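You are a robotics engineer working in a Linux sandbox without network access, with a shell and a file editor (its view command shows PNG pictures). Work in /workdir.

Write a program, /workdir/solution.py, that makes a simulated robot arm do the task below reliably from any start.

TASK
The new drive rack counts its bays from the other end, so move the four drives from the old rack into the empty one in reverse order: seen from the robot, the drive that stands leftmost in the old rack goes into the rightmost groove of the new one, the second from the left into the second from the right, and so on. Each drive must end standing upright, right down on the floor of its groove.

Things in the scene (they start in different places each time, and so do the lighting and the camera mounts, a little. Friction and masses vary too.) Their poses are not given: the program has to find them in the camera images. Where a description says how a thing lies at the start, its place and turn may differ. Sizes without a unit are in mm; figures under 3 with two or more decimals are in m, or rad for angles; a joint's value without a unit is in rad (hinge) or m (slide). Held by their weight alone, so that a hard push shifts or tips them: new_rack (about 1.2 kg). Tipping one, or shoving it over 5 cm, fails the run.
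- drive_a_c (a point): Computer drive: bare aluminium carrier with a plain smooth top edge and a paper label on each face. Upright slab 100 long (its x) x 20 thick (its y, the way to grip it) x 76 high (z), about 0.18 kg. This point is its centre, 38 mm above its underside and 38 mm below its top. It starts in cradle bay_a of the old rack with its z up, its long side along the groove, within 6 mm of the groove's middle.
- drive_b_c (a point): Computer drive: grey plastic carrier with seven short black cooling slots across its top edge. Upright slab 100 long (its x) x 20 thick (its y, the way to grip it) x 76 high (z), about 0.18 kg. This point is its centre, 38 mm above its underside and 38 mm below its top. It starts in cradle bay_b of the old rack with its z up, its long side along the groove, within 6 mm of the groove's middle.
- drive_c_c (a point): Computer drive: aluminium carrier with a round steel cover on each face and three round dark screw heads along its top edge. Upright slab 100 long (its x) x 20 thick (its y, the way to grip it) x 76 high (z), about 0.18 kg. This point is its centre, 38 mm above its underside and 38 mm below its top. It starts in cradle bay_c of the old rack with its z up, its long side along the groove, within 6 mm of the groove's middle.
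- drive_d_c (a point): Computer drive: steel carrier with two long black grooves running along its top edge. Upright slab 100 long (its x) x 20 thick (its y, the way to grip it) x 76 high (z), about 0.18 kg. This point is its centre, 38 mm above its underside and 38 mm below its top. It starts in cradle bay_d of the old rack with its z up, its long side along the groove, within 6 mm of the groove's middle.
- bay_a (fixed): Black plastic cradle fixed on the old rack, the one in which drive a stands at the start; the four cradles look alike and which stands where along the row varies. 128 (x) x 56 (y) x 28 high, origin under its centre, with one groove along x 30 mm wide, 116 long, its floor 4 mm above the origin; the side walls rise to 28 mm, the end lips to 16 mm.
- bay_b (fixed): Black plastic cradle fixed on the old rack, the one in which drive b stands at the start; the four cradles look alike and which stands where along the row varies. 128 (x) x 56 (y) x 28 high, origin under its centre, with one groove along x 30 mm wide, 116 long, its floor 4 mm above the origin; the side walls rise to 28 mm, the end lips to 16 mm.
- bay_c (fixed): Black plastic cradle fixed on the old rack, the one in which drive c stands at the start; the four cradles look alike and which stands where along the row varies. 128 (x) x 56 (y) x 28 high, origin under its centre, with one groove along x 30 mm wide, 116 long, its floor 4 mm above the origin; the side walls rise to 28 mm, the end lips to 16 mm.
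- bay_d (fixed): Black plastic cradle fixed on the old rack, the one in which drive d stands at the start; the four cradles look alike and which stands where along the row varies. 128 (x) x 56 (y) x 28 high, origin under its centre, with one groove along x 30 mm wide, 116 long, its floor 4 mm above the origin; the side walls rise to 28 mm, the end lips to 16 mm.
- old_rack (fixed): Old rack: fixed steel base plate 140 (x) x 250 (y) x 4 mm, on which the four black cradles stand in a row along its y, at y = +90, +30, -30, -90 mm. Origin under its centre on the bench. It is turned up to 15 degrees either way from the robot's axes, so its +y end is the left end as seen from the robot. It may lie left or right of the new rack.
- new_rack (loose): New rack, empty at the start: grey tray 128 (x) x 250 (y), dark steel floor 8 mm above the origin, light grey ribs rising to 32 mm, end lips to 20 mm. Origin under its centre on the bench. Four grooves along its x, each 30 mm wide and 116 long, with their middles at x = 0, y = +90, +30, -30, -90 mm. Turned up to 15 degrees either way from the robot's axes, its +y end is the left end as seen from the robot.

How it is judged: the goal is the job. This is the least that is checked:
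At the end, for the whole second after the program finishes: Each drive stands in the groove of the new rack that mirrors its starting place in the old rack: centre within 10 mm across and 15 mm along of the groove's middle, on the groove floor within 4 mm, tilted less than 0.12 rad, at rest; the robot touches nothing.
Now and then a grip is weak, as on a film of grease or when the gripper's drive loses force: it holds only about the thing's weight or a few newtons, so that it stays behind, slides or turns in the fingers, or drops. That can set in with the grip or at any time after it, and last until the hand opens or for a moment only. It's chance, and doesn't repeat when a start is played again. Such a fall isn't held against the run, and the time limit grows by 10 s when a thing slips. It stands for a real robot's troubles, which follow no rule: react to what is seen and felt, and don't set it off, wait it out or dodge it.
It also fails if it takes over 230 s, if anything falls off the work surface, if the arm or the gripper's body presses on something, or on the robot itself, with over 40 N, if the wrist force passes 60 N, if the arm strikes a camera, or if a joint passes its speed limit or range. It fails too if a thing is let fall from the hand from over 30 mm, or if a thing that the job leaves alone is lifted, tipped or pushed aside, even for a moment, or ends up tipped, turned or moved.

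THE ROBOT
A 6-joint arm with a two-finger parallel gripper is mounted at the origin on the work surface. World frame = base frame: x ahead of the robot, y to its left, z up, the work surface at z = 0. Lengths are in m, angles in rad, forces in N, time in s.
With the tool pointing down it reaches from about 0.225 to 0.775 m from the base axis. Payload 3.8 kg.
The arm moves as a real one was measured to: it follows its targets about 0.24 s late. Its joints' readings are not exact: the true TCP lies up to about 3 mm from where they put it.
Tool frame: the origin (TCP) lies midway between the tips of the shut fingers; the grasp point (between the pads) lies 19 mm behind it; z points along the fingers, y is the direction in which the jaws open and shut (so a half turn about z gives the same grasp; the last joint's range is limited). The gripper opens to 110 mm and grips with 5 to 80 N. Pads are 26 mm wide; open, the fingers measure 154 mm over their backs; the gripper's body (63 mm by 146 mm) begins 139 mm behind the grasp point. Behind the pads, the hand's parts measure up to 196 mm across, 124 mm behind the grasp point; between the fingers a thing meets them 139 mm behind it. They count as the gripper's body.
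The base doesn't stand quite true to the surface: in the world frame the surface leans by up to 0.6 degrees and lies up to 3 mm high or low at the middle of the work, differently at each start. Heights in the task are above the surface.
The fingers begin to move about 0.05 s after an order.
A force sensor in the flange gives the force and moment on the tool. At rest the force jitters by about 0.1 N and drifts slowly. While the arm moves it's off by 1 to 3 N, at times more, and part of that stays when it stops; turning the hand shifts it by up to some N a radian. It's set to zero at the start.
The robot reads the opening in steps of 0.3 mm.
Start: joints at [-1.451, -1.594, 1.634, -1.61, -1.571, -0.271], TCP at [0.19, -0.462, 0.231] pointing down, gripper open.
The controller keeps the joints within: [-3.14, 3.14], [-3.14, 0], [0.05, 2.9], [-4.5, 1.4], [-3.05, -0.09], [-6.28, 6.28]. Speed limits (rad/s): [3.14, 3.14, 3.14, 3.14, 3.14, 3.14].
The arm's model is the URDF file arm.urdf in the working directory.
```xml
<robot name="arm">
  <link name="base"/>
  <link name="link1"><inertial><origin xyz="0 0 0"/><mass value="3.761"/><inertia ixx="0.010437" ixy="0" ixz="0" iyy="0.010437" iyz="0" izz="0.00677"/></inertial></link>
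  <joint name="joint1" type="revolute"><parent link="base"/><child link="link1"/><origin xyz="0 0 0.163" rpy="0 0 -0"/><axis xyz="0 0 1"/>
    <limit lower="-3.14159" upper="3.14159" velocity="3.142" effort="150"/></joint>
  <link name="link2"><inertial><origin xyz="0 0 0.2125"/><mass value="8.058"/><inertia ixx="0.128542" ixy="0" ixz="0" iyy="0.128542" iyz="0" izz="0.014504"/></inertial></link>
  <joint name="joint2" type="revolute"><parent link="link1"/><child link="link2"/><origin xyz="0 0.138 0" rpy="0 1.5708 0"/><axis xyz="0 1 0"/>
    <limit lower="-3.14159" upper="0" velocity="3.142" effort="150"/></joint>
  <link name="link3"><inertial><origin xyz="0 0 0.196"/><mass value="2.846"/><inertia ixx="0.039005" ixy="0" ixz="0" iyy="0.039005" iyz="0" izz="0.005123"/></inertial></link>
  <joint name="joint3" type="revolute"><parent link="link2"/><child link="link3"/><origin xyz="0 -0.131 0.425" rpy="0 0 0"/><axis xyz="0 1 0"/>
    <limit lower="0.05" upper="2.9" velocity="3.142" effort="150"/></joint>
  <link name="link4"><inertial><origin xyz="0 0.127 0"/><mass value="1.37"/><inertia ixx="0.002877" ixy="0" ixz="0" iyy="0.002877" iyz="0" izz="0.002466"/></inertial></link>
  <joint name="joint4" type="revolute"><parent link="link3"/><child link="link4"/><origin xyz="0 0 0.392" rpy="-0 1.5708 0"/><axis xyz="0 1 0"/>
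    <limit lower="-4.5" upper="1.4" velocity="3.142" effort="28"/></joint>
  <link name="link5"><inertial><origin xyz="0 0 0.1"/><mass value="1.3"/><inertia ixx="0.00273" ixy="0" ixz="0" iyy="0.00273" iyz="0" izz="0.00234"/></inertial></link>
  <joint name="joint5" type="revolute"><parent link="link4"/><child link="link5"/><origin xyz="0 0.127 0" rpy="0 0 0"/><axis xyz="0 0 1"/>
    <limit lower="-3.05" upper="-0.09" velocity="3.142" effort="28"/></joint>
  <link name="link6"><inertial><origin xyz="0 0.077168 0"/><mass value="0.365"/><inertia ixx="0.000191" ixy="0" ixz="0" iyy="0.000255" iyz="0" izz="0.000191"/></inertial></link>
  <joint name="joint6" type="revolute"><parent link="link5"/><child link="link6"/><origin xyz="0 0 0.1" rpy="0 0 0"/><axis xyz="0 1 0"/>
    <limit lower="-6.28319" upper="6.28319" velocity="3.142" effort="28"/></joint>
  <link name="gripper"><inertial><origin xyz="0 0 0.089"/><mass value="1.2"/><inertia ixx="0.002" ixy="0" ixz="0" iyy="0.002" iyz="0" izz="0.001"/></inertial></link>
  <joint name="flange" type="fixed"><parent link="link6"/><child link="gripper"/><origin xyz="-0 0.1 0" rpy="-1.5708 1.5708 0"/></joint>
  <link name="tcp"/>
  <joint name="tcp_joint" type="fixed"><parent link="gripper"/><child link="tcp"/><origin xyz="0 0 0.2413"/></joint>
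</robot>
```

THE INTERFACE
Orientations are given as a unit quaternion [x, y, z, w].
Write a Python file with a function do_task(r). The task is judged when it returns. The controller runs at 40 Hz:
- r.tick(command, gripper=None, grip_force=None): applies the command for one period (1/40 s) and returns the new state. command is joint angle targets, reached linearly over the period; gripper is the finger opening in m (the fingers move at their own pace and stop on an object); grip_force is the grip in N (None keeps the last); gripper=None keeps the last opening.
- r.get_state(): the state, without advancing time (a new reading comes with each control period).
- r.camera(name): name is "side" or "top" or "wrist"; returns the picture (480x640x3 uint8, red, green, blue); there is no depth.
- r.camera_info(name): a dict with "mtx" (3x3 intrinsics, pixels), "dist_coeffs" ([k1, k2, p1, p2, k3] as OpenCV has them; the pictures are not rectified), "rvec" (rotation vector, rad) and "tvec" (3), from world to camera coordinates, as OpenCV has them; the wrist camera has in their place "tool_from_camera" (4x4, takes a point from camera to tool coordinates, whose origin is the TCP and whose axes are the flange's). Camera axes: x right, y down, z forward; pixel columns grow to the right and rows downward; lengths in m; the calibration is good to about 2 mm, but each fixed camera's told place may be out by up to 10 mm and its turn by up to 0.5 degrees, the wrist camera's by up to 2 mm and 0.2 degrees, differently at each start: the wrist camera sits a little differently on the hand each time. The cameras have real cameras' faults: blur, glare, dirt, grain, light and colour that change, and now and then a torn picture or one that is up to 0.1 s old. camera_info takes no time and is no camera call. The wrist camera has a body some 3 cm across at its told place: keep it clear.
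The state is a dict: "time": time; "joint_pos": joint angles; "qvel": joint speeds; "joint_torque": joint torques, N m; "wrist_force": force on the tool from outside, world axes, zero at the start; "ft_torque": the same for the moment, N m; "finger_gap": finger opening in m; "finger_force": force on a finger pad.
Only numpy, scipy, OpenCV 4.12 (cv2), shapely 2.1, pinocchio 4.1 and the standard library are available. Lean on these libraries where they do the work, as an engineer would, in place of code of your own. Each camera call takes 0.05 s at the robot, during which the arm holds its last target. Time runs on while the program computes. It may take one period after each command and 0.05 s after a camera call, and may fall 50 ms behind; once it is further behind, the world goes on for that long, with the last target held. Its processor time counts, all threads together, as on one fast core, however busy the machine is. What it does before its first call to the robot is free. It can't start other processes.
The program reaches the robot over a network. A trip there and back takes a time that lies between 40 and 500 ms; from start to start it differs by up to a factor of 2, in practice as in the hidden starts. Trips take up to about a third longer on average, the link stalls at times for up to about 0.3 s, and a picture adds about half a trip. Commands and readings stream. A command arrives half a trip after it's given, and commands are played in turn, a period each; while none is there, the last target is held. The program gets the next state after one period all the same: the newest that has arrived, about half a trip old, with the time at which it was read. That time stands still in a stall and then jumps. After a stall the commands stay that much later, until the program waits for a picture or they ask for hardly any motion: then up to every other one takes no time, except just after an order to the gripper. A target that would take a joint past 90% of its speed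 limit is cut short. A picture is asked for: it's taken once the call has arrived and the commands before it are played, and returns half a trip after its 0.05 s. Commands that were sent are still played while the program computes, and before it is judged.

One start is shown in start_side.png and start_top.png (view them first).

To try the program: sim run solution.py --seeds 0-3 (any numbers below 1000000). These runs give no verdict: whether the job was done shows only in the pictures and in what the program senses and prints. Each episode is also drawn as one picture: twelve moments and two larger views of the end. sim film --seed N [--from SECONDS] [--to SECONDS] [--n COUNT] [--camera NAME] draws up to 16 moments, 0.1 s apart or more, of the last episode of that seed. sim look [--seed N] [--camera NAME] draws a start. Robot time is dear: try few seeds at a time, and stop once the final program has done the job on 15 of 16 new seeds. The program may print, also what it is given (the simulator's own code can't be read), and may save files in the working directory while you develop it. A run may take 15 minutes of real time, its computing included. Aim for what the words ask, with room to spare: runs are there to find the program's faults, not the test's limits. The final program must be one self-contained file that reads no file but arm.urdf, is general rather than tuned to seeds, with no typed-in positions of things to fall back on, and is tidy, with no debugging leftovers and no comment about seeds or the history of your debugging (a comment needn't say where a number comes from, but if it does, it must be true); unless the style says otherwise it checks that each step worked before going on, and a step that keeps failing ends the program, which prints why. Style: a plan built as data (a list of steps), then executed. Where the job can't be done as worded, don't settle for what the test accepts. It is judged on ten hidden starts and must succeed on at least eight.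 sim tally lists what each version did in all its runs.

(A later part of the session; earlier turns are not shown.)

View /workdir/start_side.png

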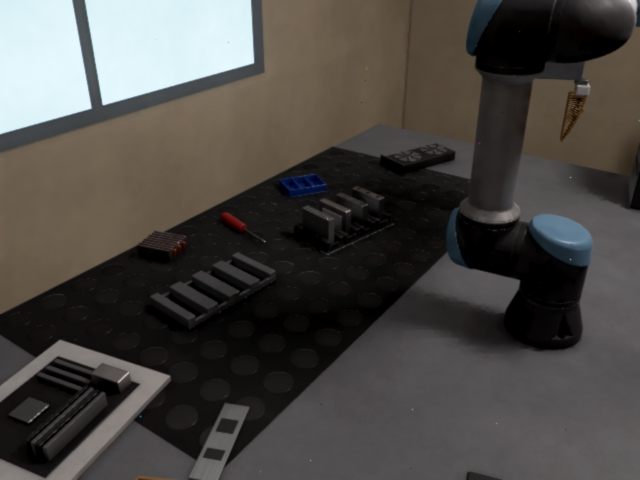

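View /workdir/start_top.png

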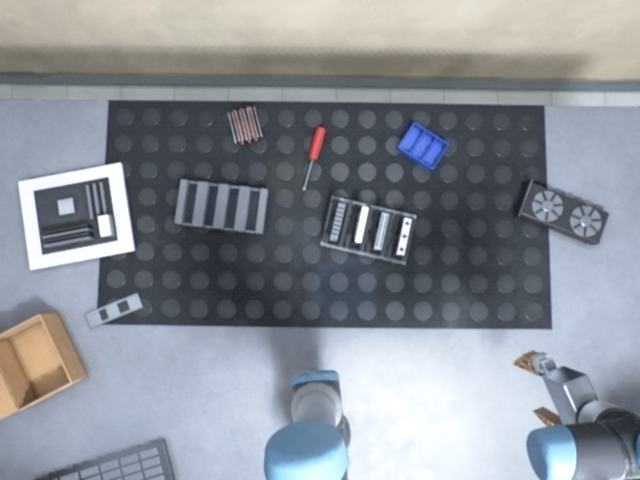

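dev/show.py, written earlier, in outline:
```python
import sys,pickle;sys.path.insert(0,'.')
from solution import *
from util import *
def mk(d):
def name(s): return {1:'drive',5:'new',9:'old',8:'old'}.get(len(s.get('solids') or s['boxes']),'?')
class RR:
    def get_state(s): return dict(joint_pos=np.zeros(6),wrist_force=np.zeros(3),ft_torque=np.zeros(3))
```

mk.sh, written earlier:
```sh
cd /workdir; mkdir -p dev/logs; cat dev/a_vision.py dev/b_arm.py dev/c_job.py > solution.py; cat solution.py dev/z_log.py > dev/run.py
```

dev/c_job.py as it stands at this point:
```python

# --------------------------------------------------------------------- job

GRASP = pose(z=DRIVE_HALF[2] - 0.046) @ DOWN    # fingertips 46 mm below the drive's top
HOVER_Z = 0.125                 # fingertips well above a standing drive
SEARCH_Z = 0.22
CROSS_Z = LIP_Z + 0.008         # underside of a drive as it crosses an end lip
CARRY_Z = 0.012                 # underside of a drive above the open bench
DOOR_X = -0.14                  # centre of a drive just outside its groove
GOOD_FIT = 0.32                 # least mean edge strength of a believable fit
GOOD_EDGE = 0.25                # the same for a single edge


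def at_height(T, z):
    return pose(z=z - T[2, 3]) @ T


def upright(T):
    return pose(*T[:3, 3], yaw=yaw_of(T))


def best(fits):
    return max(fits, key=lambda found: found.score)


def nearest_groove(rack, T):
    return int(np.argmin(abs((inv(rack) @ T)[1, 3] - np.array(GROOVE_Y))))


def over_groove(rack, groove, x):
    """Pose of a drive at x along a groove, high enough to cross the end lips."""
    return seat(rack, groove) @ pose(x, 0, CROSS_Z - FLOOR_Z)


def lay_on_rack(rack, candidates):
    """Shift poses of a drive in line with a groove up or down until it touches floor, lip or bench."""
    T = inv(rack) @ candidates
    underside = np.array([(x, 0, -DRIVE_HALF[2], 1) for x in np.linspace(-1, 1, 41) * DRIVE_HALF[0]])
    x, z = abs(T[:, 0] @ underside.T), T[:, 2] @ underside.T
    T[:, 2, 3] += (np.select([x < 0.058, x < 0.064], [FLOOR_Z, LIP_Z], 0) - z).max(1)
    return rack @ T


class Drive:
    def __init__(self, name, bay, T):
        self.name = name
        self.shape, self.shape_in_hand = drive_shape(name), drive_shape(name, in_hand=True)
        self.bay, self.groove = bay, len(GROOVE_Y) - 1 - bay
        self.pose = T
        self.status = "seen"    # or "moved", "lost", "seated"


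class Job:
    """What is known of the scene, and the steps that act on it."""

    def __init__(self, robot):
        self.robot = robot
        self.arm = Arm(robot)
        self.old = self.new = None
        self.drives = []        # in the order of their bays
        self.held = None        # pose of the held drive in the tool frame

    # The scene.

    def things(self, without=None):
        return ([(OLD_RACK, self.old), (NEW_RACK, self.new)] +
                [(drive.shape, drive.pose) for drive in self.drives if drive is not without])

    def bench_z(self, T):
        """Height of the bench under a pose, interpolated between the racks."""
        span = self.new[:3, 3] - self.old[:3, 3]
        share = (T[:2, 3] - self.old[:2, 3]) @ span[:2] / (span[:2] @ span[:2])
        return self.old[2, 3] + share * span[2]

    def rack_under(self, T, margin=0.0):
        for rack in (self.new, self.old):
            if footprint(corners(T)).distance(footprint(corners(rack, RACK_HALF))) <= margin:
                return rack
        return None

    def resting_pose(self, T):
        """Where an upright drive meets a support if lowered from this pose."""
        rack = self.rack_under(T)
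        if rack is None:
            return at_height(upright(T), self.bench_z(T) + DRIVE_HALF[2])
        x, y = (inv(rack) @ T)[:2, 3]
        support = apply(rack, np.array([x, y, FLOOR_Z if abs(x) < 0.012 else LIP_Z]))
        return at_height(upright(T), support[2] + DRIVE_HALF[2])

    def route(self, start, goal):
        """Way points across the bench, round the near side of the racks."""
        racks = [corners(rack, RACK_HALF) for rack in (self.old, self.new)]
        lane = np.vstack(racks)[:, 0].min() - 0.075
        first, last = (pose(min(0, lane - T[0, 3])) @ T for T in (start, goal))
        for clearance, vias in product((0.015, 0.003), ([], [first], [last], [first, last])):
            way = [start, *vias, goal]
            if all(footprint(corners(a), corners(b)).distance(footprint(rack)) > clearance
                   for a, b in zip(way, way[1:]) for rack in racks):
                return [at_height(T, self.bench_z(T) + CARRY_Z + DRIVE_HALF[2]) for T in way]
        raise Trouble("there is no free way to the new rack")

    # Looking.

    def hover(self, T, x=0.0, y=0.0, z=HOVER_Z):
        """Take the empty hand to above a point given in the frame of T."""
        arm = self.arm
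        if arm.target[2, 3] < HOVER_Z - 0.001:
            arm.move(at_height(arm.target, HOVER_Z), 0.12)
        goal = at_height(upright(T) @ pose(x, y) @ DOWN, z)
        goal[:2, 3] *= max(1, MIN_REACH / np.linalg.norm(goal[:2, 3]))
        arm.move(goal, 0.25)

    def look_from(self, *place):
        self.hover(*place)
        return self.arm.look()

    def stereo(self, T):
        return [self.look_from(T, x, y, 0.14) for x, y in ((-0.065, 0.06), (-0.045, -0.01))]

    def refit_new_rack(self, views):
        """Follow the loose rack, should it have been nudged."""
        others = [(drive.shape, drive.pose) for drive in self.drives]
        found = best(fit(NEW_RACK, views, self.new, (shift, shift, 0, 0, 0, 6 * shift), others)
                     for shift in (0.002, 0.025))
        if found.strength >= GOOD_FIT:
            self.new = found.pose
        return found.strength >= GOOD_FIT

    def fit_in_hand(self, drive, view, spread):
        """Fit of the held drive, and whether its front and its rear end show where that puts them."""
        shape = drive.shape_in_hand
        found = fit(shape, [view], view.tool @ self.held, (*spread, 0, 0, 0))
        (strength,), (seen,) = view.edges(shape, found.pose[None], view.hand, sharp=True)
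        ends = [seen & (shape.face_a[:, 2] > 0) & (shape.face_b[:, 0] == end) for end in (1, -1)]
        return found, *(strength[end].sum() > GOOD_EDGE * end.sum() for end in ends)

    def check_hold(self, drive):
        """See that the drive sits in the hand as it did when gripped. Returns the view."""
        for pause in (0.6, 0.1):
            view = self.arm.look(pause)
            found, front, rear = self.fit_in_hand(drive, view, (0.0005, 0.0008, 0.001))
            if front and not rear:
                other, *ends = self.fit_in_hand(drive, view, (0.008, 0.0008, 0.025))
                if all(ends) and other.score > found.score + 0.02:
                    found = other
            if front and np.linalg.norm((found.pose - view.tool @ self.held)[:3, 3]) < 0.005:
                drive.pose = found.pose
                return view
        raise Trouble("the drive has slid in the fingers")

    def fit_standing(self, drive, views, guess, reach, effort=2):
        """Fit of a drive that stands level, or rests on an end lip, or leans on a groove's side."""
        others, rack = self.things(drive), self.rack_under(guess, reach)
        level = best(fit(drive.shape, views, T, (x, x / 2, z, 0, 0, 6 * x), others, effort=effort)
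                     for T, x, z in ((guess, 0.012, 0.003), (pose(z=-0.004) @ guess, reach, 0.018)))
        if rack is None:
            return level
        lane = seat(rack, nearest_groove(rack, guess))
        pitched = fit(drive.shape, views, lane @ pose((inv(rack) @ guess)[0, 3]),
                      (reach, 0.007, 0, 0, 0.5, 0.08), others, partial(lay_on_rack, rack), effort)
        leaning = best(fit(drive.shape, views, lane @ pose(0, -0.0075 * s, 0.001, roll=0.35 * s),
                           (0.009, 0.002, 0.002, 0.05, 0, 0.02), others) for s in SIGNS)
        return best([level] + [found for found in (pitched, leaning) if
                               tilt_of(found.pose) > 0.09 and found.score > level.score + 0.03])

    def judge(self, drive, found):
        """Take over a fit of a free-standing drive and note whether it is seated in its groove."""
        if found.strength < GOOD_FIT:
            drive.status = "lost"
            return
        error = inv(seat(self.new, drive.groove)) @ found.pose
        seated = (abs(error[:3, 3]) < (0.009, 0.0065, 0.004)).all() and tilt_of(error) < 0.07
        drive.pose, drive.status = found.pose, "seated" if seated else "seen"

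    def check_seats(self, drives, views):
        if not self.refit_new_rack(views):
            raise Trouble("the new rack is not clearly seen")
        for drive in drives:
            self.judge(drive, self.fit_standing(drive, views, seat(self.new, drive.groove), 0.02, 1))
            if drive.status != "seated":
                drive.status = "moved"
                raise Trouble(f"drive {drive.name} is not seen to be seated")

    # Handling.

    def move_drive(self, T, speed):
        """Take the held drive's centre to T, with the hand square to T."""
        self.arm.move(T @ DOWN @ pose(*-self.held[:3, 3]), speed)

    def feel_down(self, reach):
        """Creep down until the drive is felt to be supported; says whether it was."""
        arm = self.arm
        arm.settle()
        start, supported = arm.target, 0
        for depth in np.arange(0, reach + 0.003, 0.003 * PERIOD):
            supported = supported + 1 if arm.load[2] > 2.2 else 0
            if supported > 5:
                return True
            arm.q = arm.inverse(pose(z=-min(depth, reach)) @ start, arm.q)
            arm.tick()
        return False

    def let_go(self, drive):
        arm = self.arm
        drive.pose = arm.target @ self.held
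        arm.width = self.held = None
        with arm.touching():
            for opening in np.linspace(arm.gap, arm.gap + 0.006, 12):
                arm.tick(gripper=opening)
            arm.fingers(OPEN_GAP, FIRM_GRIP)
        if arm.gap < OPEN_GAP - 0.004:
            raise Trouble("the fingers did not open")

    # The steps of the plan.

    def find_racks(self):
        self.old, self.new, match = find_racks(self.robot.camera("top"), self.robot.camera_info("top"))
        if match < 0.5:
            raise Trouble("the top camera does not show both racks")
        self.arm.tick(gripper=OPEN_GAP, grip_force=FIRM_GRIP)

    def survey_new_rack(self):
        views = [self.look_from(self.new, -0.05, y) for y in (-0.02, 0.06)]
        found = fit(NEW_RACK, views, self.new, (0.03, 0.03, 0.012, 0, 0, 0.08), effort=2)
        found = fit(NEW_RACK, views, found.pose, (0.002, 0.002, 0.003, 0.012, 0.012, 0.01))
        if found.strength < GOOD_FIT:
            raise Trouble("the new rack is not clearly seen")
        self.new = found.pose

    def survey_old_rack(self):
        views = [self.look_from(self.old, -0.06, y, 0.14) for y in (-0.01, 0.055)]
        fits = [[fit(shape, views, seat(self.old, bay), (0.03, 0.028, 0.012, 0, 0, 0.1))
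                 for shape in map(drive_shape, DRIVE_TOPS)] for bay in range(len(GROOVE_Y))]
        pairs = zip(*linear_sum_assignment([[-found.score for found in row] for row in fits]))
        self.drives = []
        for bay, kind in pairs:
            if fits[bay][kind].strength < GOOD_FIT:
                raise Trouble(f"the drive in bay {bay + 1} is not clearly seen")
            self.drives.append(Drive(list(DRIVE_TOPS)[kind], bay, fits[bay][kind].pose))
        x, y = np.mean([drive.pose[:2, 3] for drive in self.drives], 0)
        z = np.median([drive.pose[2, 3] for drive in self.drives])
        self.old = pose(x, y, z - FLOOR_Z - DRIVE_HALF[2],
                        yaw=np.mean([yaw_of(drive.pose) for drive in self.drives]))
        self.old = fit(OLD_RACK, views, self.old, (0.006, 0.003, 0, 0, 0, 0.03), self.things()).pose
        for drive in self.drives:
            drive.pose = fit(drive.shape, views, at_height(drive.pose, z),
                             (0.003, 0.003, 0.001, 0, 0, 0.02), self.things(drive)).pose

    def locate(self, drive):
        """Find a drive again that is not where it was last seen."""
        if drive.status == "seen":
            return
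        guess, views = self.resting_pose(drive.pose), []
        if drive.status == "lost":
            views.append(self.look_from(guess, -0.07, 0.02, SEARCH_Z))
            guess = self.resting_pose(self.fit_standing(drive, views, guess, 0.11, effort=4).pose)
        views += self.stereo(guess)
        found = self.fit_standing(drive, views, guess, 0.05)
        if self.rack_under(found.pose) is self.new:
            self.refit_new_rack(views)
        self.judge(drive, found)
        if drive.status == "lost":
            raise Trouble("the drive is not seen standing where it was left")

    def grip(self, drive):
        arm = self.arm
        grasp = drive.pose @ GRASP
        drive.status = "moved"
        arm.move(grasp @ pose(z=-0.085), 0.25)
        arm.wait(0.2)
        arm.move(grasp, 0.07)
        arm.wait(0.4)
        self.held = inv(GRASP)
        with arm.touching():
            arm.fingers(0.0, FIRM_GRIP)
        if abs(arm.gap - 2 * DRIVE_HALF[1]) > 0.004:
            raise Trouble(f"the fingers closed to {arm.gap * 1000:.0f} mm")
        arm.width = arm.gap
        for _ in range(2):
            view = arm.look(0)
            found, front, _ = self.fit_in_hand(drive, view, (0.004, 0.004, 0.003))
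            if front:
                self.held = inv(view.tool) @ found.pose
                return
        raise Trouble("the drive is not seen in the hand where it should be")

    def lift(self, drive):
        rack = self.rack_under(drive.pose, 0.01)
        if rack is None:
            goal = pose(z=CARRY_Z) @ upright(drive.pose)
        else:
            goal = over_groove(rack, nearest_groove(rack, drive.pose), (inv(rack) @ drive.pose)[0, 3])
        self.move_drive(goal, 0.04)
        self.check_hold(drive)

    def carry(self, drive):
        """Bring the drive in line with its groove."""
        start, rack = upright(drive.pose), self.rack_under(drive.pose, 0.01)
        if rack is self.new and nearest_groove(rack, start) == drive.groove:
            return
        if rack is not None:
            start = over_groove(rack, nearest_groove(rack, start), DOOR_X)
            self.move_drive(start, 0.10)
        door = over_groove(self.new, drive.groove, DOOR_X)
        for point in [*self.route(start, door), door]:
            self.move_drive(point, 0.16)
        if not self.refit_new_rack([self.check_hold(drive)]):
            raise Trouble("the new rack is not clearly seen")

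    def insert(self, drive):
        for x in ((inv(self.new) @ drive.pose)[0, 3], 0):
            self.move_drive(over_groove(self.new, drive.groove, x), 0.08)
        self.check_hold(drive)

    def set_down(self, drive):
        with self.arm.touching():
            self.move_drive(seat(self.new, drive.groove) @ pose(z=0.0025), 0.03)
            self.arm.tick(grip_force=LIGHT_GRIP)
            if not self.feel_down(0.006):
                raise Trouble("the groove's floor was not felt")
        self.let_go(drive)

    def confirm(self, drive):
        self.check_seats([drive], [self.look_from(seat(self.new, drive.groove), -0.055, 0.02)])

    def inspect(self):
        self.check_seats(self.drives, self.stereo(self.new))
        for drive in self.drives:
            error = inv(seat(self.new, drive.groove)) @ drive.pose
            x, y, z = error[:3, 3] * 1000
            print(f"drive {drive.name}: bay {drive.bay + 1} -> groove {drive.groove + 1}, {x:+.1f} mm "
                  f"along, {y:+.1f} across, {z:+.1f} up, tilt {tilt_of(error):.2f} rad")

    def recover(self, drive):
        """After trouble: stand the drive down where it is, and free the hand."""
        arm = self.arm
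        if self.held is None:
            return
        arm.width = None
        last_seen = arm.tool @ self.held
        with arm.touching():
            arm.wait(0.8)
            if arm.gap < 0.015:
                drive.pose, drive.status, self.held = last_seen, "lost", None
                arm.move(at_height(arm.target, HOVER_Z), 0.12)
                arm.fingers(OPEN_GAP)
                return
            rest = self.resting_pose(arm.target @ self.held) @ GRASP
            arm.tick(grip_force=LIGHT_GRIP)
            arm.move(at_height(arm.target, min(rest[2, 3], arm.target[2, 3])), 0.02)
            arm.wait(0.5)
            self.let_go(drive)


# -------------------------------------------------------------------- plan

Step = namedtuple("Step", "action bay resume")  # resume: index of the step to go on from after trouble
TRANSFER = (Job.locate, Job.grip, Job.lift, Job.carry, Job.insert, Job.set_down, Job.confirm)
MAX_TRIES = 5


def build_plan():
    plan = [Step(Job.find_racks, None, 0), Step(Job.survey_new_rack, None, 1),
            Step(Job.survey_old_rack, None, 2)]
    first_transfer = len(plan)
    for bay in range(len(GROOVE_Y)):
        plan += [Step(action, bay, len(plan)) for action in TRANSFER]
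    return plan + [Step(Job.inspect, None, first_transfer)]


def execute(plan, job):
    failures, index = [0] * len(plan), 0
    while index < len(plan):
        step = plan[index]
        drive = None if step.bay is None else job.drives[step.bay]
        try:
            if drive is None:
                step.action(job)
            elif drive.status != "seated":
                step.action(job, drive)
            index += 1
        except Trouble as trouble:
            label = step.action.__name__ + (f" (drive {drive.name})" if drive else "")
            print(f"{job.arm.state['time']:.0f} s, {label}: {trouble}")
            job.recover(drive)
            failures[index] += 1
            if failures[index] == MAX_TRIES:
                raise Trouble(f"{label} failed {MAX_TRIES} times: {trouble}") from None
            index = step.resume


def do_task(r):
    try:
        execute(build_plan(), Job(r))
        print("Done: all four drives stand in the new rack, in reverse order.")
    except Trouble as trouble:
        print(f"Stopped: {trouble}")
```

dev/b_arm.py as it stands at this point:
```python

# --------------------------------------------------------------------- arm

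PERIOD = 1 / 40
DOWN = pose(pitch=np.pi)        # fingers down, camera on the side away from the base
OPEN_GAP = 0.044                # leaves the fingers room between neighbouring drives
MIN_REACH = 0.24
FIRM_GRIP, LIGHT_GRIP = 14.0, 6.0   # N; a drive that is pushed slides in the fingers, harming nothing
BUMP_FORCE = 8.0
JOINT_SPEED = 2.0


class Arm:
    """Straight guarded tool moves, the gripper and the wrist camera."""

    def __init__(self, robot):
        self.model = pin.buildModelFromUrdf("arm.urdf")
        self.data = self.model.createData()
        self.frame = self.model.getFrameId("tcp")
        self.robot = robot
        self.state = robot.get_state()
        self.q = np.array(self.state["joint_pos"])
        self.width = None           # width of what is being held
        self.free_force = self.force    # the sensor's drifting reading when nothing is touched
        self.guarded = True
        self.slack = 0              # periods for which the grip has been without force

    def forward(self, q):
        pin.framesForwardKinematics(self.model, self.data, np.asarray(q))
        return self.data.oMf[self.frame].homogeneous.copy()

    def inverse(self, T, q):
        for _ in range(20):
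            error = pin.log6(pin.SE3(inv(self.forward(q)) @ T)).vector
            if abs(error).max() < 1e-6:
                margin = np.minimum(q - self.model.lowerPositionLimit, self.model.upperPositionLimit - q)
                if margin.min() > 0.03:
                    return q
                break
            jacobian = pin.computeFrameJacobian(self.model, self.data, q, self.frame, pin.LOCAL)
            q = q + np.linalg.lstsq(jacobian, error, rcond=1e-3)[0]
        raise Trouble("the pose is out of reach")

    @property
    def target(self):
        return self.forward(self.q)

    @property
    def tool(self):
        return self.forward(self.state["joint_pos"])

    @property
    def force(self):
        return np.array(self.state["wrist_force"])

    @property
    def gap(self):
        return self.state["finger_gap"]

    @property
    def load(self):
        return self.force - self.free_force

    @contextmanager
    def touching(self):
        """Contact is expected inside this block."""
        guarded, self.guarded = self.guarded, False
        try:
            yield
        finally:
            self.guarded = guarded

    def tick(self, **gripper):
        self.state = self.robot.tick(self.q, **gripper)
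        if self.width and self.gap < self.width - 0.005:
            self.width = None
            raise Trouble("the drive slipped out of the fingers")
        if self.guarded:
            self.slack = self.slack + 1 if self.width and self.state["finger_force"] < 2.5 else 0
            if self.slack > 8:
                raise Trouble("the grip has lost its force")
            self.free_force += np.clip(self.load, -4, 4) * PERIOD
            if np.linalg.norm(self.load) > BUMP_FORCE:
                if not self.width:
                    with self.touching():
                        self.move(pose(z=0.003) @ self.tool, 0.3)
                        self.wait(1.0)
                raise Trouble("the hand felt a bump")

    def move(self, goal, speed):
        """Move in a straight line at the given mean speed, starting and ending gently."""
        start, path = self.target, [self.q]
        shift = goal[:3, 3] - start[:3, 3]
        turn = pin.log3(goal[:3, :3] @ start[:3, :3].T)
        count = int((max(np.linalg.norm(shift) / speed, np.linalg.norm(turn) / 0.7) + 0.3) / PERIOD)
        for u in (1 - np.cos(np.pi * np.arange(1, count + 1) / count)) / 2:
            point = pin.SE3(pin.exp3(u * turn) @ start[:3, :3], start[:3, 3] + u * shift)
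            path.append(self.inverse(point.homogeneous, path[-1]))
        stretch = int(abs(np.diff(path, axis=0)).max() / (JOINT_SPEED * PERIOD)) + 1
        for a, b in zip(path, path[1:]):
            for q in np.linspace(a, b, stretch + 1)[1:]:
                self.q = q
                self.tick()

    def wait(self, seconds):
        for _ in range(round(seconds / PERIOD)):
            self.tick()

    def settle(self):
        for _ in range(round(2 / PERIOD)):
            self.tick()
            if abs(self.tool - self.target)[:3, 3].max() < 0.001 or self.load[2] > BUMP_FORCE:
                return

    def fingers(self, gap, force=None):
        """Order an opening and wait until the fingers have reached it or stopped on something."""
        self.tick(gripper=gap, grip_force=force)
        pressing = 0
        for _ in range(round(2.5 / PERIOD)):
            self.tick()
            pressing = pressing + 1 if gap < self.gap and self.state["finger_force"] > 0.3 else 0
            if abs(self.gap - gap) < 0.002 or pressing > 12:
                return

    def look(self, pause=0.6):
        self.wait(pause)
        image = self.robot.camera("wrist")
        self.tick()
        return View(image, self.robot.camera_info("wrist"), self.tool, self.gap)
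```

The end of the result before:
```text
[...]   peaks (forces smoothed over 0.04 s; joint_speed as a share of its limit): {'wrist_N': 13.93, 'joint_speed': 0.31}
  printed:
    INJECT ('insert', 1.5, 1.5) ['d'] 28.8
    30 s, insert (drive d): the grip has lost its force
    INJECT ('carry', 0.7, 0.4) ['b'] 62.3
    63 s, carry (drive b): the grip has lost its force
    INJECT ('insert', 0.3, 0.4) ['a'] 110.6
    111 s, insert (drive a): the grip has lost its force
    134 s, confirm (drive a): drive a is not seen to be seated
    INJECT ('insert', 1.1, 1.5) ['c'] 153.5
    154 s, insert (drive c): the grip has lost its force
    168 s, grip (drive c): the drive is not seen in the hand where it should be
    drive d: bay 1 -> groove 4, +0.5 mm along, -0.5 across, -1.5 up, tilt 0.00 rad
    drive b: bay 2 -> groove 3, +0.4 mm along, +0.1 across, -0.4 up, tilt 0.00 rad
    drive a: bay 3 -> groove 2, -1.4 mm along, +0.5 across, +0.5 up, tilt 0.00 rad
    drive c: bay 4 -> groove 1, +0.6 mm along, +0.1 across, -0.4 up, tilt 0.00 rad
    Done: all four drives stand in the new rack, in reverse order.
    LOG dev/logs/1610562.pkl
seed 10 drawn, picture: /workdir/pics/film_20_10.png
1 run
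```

```bash
cd /workdir; python3 dev/show.py 1599818 fits 20 42; python3 dev/show.py 1610562 fits 152 186; python3 dev/show.py 1599818 im 25 42; cp dev/m.png dev/m2.png; python3 dev/show.py 1610562 im 156 186
```

View /workdir/dev/m2.png

View /workdir/dev/m.png

```text
20.8 carry ['a']
21.8 recover ['a']
24.5 locate ['a']
      drive [ 533.2  -63.1   55.9 |   0.0   0.0   7.3] [  12.0    2.1    1.9 |   0.0   0.0  -0.4] -0.05 0.08
      drive [ 561.8  -61.8   45.8 |   0.0   0.0   5.9] [  40.5   -0.4   -4.2 |   0.0   0.0  -1.8] 0.01 0.16
      drive [ 568.8  -61.8   50.4 |   0.0  10.4   7.3] [  47.5   -1.4    8.4 |   0.0  10.4  -0.4] 0.08 0.27
      drive [ 601.2  -48.9   45.3 | -17.9   0.4   8.7] [   9.0   -1.2    2.0 |   2.2   0.0   1.0] 0.01 0.15
      drive [ 585.9  -68.1   43.9 |  22.0  -0.4   8.7] [  -8.7   -2.0    1.7 |   2.0   0.0   1.1] -0.01 0.12
29.3 recover ['a']
29.3 locate ['a']
      drive [ 533.4  -64.6   57.0 |   0.0   0.0   7.2] [  12.0    0.6    3.0 |   0.0   0.0  -0.5] -0.03 0.09
      drive [ 570.8  -38.3   32.0 |   0.0   0.0   6.5] [  52.6   21.7  -18.0 |   0.0   0.0  -1.2] 0.19 0.45
      drive [ 584.2  -58.4   56.8 |  -0.0  19.9   7.7] [  63.2   -0.0   14.8 |  -0.0  19.9  -0.0] 0.18 0.48
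      drive [ 588.3  -48.6   44.4 | -18.5  -0.1   7.5] [  -3.7    1.0    1.8 |   1.6   0.0  -0.2] 0.07 0.28
      drive [ 586.3  -67.4   43.0 |  17.2   0.1   7.5] [  -8.2   -1.7    0.7 |  -2.9   0.0  -0.2] 0.08 0.28
      drive [ 571.4  -38.2   52.1 |   0.0   0.0   6.5] [   0.6   -0.0   -1.9 |   0.0   0.0  -0.0] -0.01 0.14
      drive [ 601.3  -57.4   40.9 |   0.0   0.0   7.0] [  28.1  -22.4   -9.1 |   0.0   0.0   0.5] 0.15 0.44
      drive [ 601.2  -57.3   42.0 |   0.0   0.0   7.0] [  27.5   -1.3    0.0 |   0.0   0.0  -0.7] 0.14 0.42
      drive [ 586.4  -49.5   44.8 | -17.2   0.0   7.7] [  -5.8    0.3    2.0 |   2.9   0.0   0.0] 0.01 0.16
      drive [ 588.2  -66.9   44.6 |  18.7   0.1   7.3] [  -6.3   -0.9    2.0 |  -1.3   0.0  -0.4] 0.03 0.19
37.1 grip ['a']
      drive [ 601.1  -59.0   43.7 |  -0.0   0.0   7.0] [  -0.4   -1.6    2.8 |   0.0   0.0   0.0] 0.19 0.41
152.4 insert ['c']
154.4 recover ['c']
157.3 locate ['c']
      drive [ 441.0 -141.1   54.3 |   0.0   0.0  10.5] [ -11.8    0.5   -2.1 |   0.0   0.0   1.0] 0.02 0.16
      drive [ 407.3 -147.6   47.7 |   0.0   0.0   8.9] [ -46.1   -0.3   -4.6 |   0.0   0.0  -0.6] 0.05 0.20
      drive [ 413.9 -146.0   55.9 |   0.4 -14.4   9.7] [ -39.3    0.1   11.4 |  -0.0 -14.6   0.3] 0.17 0.34
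      drive [ 479.7 -128.4   47.5 | -16.8   0.1   9.2] [  -1.8   -1.7    1.7 |   2.9   0.0  -0.3] -0.00 0.14
      drive [ 477.8 -140.4   44.0 |  17.6   0.6   8.6] [  -5.6    1.9   -2.0 |  -2.9  -0.0  -1.0] -0.01 0.14
      new [ 495.8 -222.7   -2.3 |   0.4   0.2   9.5] [  -1.4    0.5   -0.0 |  -0.0   0.0   0.0] 0.15 0.40
      new [ 497.2 -222.4   -2.4 |   0.4   0.2   9.6] [   0.0    0.6    0.0 |  -0.0   0.0   0.0] 0.22 0.58
161.8 grip ['c']
      drive [ 415.2 -146.2   58.8 |   0.4 -14.4   9.7] [   2.0   -0.4    2.5 |  -0.0   0.0  -0.0] 0.03 0.17
      drive [ 415.2 -146.2   58.8 |   0.4 -14.4   9.7] [   2.0   -0.4    2.5 |  -0.0   0.0  -0.0] 0.03 0.17
167.6 recover ['c']
170.2 locate ['c']
      drive [ 405.5 -147.6   53.5 |   0.0   0.0  11.3] [  -8.5   -0.2   -3.0 |   0.0   0.0   1.5] 0.05 0.21
      drive [ 367.5 -153.6   40.3 |   0.0   0.0  11.0] [ -47.0    0.3  -12.2 |   0.0   0.0   1.2] 0.13 0.30
      drive [ 378.9 -151.9   47.3 |   0.4 -13.4   9.6] [ -35.4   -0.5    2.7 |  -0.0 -13.6   0.2] 0.39 0.57
      drive [ 472.7 -129.2   43.6 | -17.0   0.1   9.4] [  -8.8   -0.5   -2.0 |   2.6   0.0  -0.2] 0.02 0.17
      drive [ 475.1 -140.8   43.8 |  17.6   0.5   8.9] [  -8.4    1.3   -2.0 |  -2.9   0.0  -0.7] -0.00 0.14
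      new [ 497.3 -222.5   -2.4 |   0.4   0.2   9.7] [   0.1   -0.2    0.0 |  -0.0   0.0   0.2] 0.15 0.54
      new [ 497.3 -222.5   -2.4 |   0.4   0.2   9.7] [   0.2   -0.2    0.0 |  -0.0   0.0   0.2] 0.15 0.54
174.7 grip ['c']
      drive [ 380.0 -151.7   47.9 |   0.4 -13.4   9.6] [   1.2    0.0    0.2 |  -0.0   0.0   0.0] 0.31 0.54
179.7 lift ['c']
      drive [ 378.3 -151.8   63.8 |   0.4   0.2   9.7] [  -0.5    0.1   -0.7 |   0.0   0.0   0.0] 0.37 0.62
181.6 carry ['c']
181.6 insert ['c']
      drive [ 481.8 -134.2   63.5 |   0.4   0.2   9.7] [  -0.5    0.1   -0.6 |  -0.0   0.0   0.0] 0.36 0.61
184.8 set_down ['c']
```

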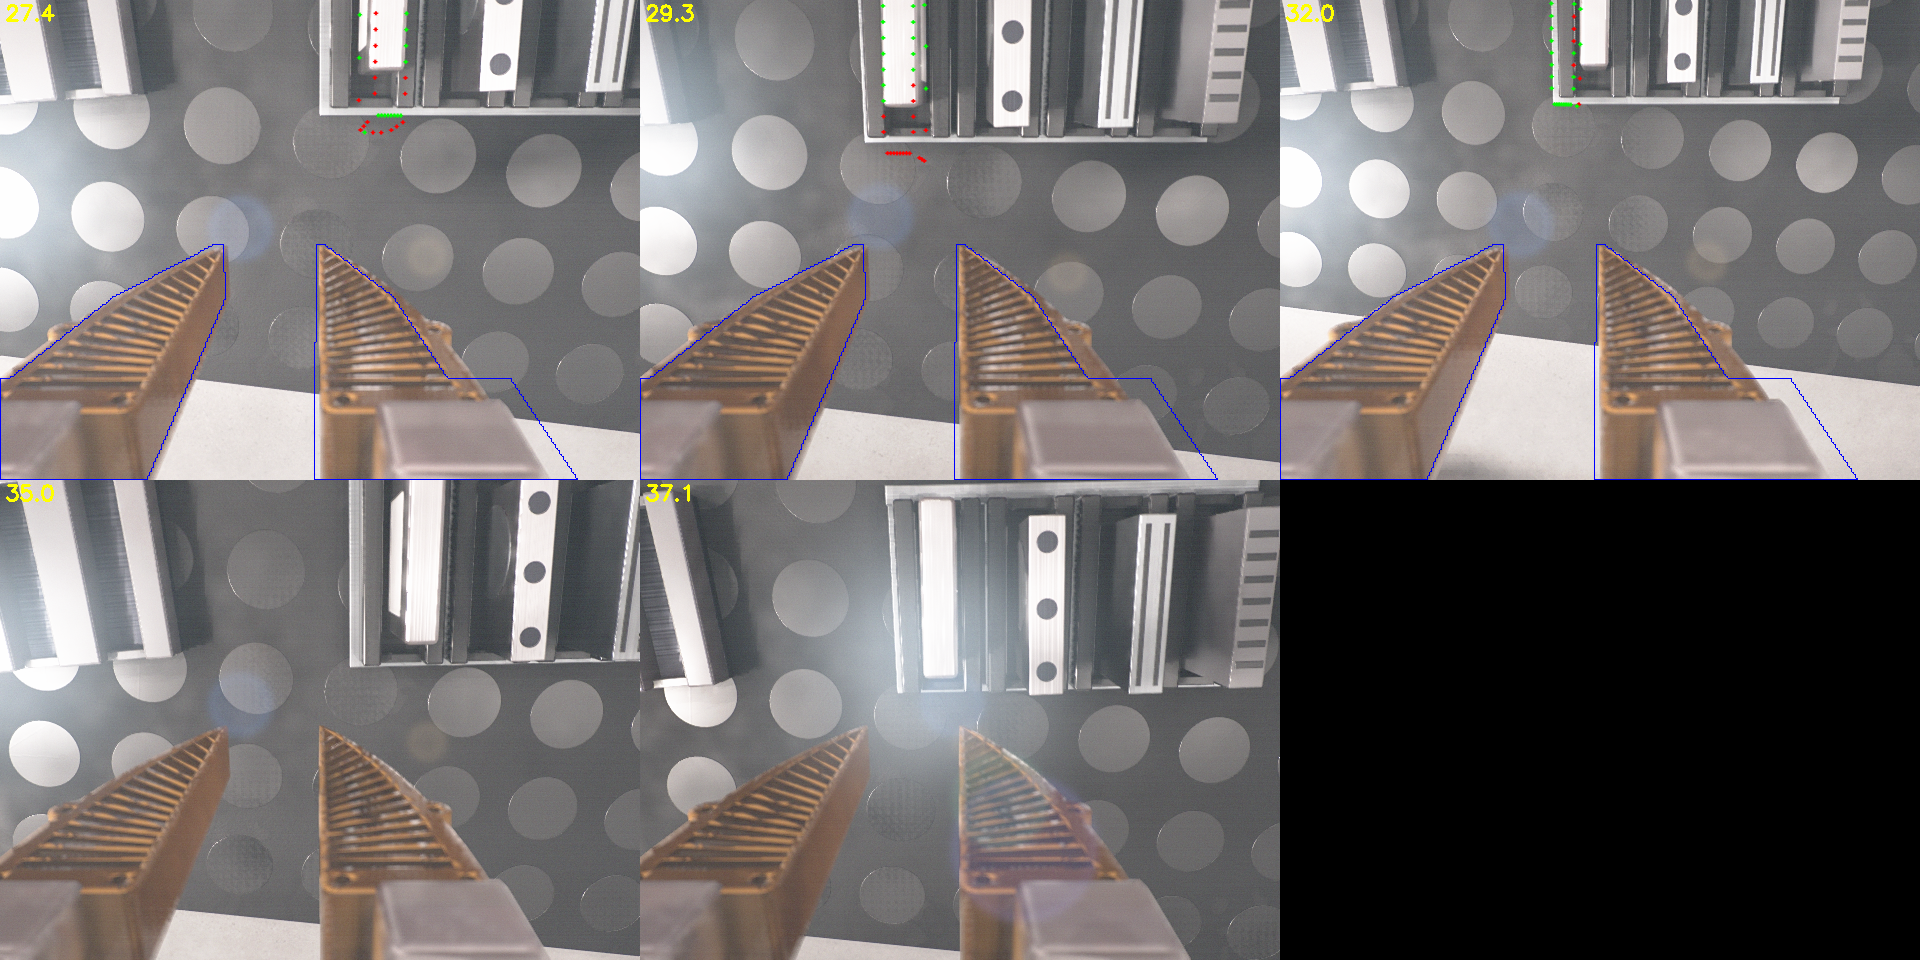

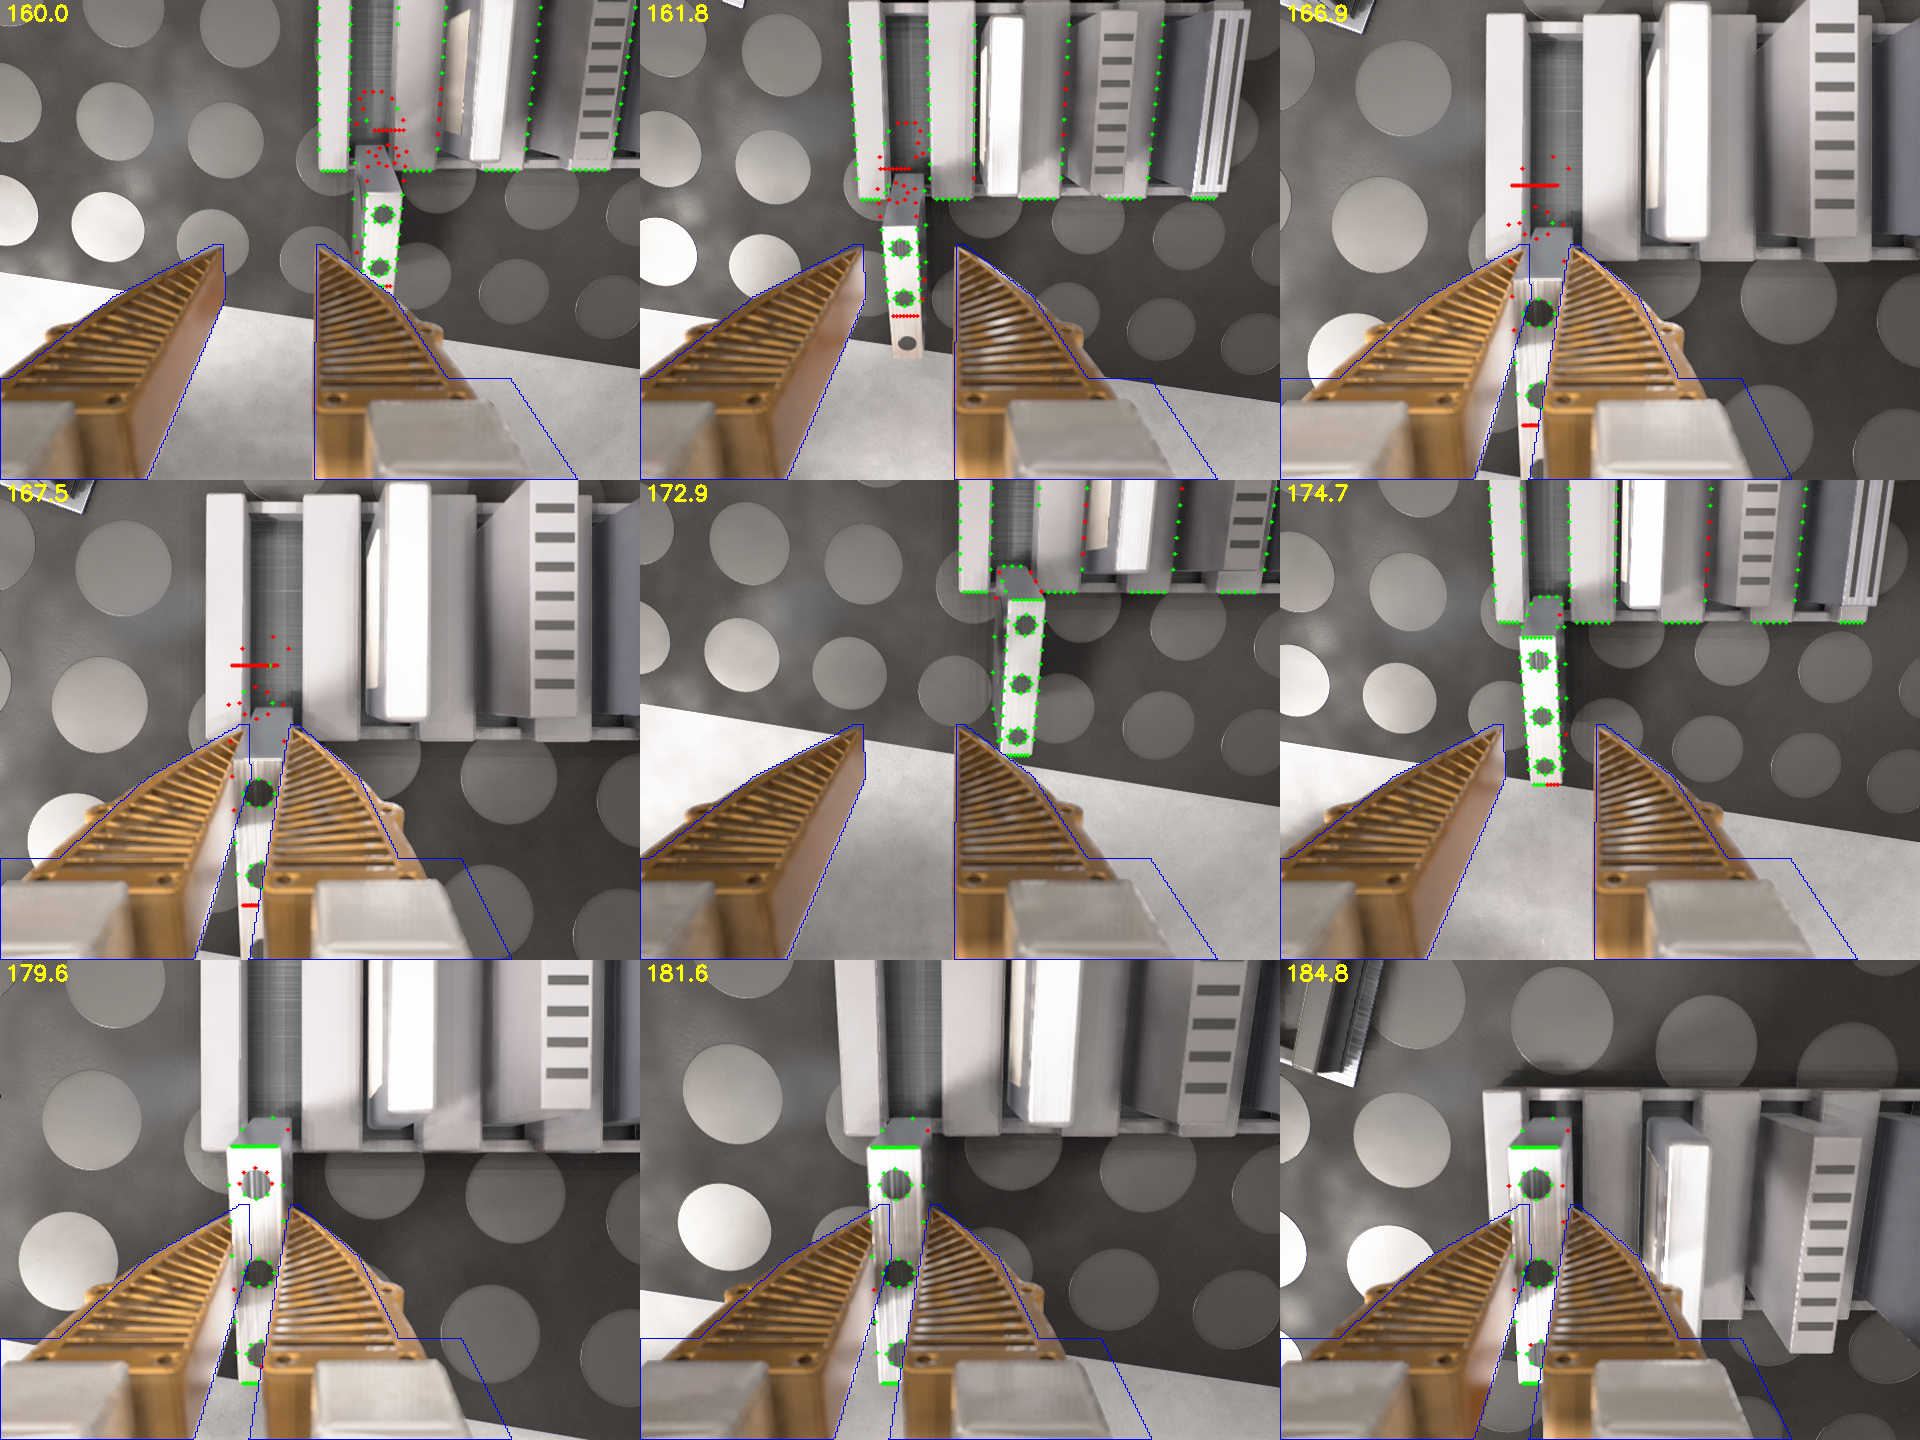

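```bash
cd /workdir; python3 - <<'E'
def rep(s,a,b):
    assert a in s,a
    return s.replace(a,b)
s=open('dev/c_job.py').read()
a=s.index("        others, rack = self.things(drive), self.rack_under(guess, reach)");b=s.index("        if rack is None:\n            return level")
s=s[:a]+'''        others, rack = self.things(drive), self.rack_under(guess, reach)
        across, turn = (reach / 2, 6 * reach) if self.rack_under(guess) is None else (0.01, 0.12)
        level = best(fit(drive.shape, views, guess, spread, others, effort=effort) for spread in
                     ((0.012, 0.006, 0.003, 0, 0, 0.07), (reach, across, 0.022, 0, 0, turn)))
'''+s[b:]
s=rep(s,'''[found for found in (pitched, leaning) if
                               tilt_of(found.pose) > 0.09 and found.score > level.score + 0.03])''','''[found for found in (pitched, leaning) if found.score > level.score + 0.03])''')
s=rep(s,"self.look_from(guess, -0.07, 0.02, SEARCH_Z)","self.look_from(guess, -0.02, -0.015, SEARCH_Z)");s=rep(s,"SEARCH_Z = 0.22","SEARCH_Z = 0.23")
s=rep(s,'''            raise Trouble("the drive is not seen standing where it was left")
''','''            raise Trouble("the drive is not seen standing where it was left")
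        if np.linalg.norm((found.pose - guess)[:2, 3]) > 0.03:
            drive.status = "moved"
            raise Trouble("the drive is at the edge of the view")
''')
a=s.index("        last_seen = arm.tool");b=s.index("# -------------------------------------------------------------------- plan")
s=s[:a]+'''        noticed = arm.tool @ self.held
        left_behind = noticed @ pose(np.clip((inv(noticed) @ drive.pose)[0, 3], -0.03, 0.03))
        moving = np.linalg.norm((arm.target - arm.tool)[:2, 3]) > 0.01
        with arm.touching():
            arm.wait(0.8)
            empty = arm.gap < 0.015
            if empty:
                self.held = None
                arm.move(at_height(arm.target, HOVER_Z), 0.12)
                arm.fingers(OPEN_GAP)
            else:
                rest = self.resting_pose(arm.target @ self.held) @ GRASP
                arm.tick(grip_force=LIGHT_GRIP)
                arm.move(at_height(arm.target, min(rest[2, 3], arm.target[2, 3])), 0.02)
                arm.wait(0.5)
                self.let_go(drive)
        if empty or moving:
            drive.pose, drive.status = left_behind if empty else self.midway(left_behind, drive.pose), "lost"


'''+s[b:]
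s=rep(s,'''        if empty or moving:
            drive.pose, drive.status = left_behind if empty else self.midway(left_behind, drive.pose), "lost"
''','''        if empty or moving:
            drive.status = "lost"
''')
s=rep(s,"                self.held = None\n","                drive.pose, self.held = left_behind, None\n")
s=rep(s,"        goal[:2, 3] *= max(1, MIN_REACH / np.linalg.norm(goal[:2, 3]))\n","        radius = np.linalg.norm(goal[:2, 3])\n        goal[:2, 3] *= np.clip(radius, *REACH) / radius\n")
open('dev/c_job.py','w').write(s)
s=open('dev/b_arm.py').read()
s=rep(s,"MIN_REACH = 0.24","REACH = (0.24, 0.76)            # distances from the base axis used for taking pictures")
open('dev/b_arm.py','w').write(s)
E
cat >> dev/inj.py <<'E'
_t=_R.tick
def _t2(s,q,**k):
    st=dict(_t(s,q,**k))
    if 0.0195<st['finger_gap']<0.0215: st['finger_force']=max(st['finger_force'],5.0)
    return st
_R.tick=_t2
E
sh dev/mk.sh
python3 - <<'E'
import sys;sys.path.insert(0,'dev')
from show import *
q0=np.array([-1.451,-1.594,1.634,-1.61,-1.571,-.271])
for r,z in((.76,.23),(.8,.125),(.82,.125),(.24,.23),(.23,.035)):
    q=q0;S=A.forward(q);G=pose(r,0,z)@DOWN
    try:
        for u in np.linspace(0,1,80): q=A.inverse(pin.SE3.Interpolate(pin.SE3(S),pin.SE3(G),u).homogeneous,q)
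        print(r,z,q.round(2))
    except Trouble as e: print(r,z,e)
E
(cat dev/run.py; sed "s/EVENTS/[('carry',0.2,0.4),('carry',0.3,1.5),('carry',3.0,2.0),('insert',1.1,1.5)]/" dev/inj.py) > dev/i1.py
(cat dev/run.py; sed "s/EVENTS/[('insert',0.3,0.35),('carry',0.9,0.4),('insert',1.3,0.35),('insert',0.4,1.6)]/" dev/inj.py) > dev/i2.py
sim run dev/i1.py --seeds 11; sim run dev/i2.py --seeds 12
```

```text
0.76 0.23 [-0.18 -0.9   0.71 -1.38 -1.57 -0.18]
0.8 0.125 [-0.17 -0.8   0.8  -1.57 -1.57 -0.17]
0.82 0.125 [-0.16 -0.73  0.67 -1.52 -1.57 -0.16]
0.24 0.23 [-0.59 -2.3   2.06 -1.34 -1.57 -0.59]
0.23 0.035 [-0.62 -2.33  2.58 -1.81 -1.57 -0.62]
seed 11: ran (205.63 s, 16.54 s of it while the program computed)
  peaks (forces smoothed over 0.04 s; joint_speed as a share of its limit): {'wrist_N': 18.13, 'joint_speed': 0.23}
  printed:
    INJECT ('carry', 0.2, 0.4) ['d'] 19.7
    21 s, carry (drive d): the hand felt a bump
    INJECT ('carry', 0.3, 1.5) ['a'] 67.8
    70 s, carry (drive a): the drive slipped out of the fingers
    INJECT ('carry', 3.0, 2.0) ['c'] 115.8
    121 s, carry (drive c): the drive has slid in the fingers
    INJECT ('insert', 1.1, 1.5) ['b'] 166.2
    169 s, insert (drive b): the drive slipped out of the fingers
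    drive d: bay 1 -> groove 4, +0.5 mm along, -0.7 across, -1.2 up, tilt 0.00 rad
    drive a: bay 2 -> groove 3, -0.6 mm along, -0.1 across, -1.7 up, tilt 0.00 rad
    drive c: bay 3 -> groove 2, +1.1 mm along, -0.1 across, -1.4 up, tilt 0.00 rad
    drive b: bay 4 -> groove 1, +1.6 mm along, +0.0 across, -0.8 up, tilt 0.00 rad
    Done: all four drives stand in the new rack, in reverse order.
    LOG dev/logs/1648641.pkl
seed 11 drawn, picture: /workdir/pics/film_21_11.png
1 run
seed 12: ran (188.32 s, 11.79 s of it while the program computed)
  peaks (forces smoothed over 0.04 s; joint_speed as a share of its limit): {'wrist_N': 12.21, 'joint_speed': 0.31}
  printed:
    22 s, lift (drive a): the drive has slid in the fingers
    INJECT ('insert', 0.3, 0.35) ['a'] 44.9
    50 s, insert (drive a): the drive has slid in the fingers
    73 s, set_down (drive a): the groove's floor was not felt
    95 s, set_down (drive a): the groove's floor was not felt
    118 s, set_down (drive a): the groove's floor was not felt
    143 s, confirm (drive a): the new rack is not clearly seen
    162 s, set_down (drive a): the groove's floor was not felt
    184 s, set_down (drive a): the groove's floor was not felt
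    Stopped: set_down (drive a) failed 5 times: the groove's floor was not felt
    LOG dev/logs/1656776.pkl
seed 12 drawn, picture: /workdir/pics/film_22_12.png
1 run
```

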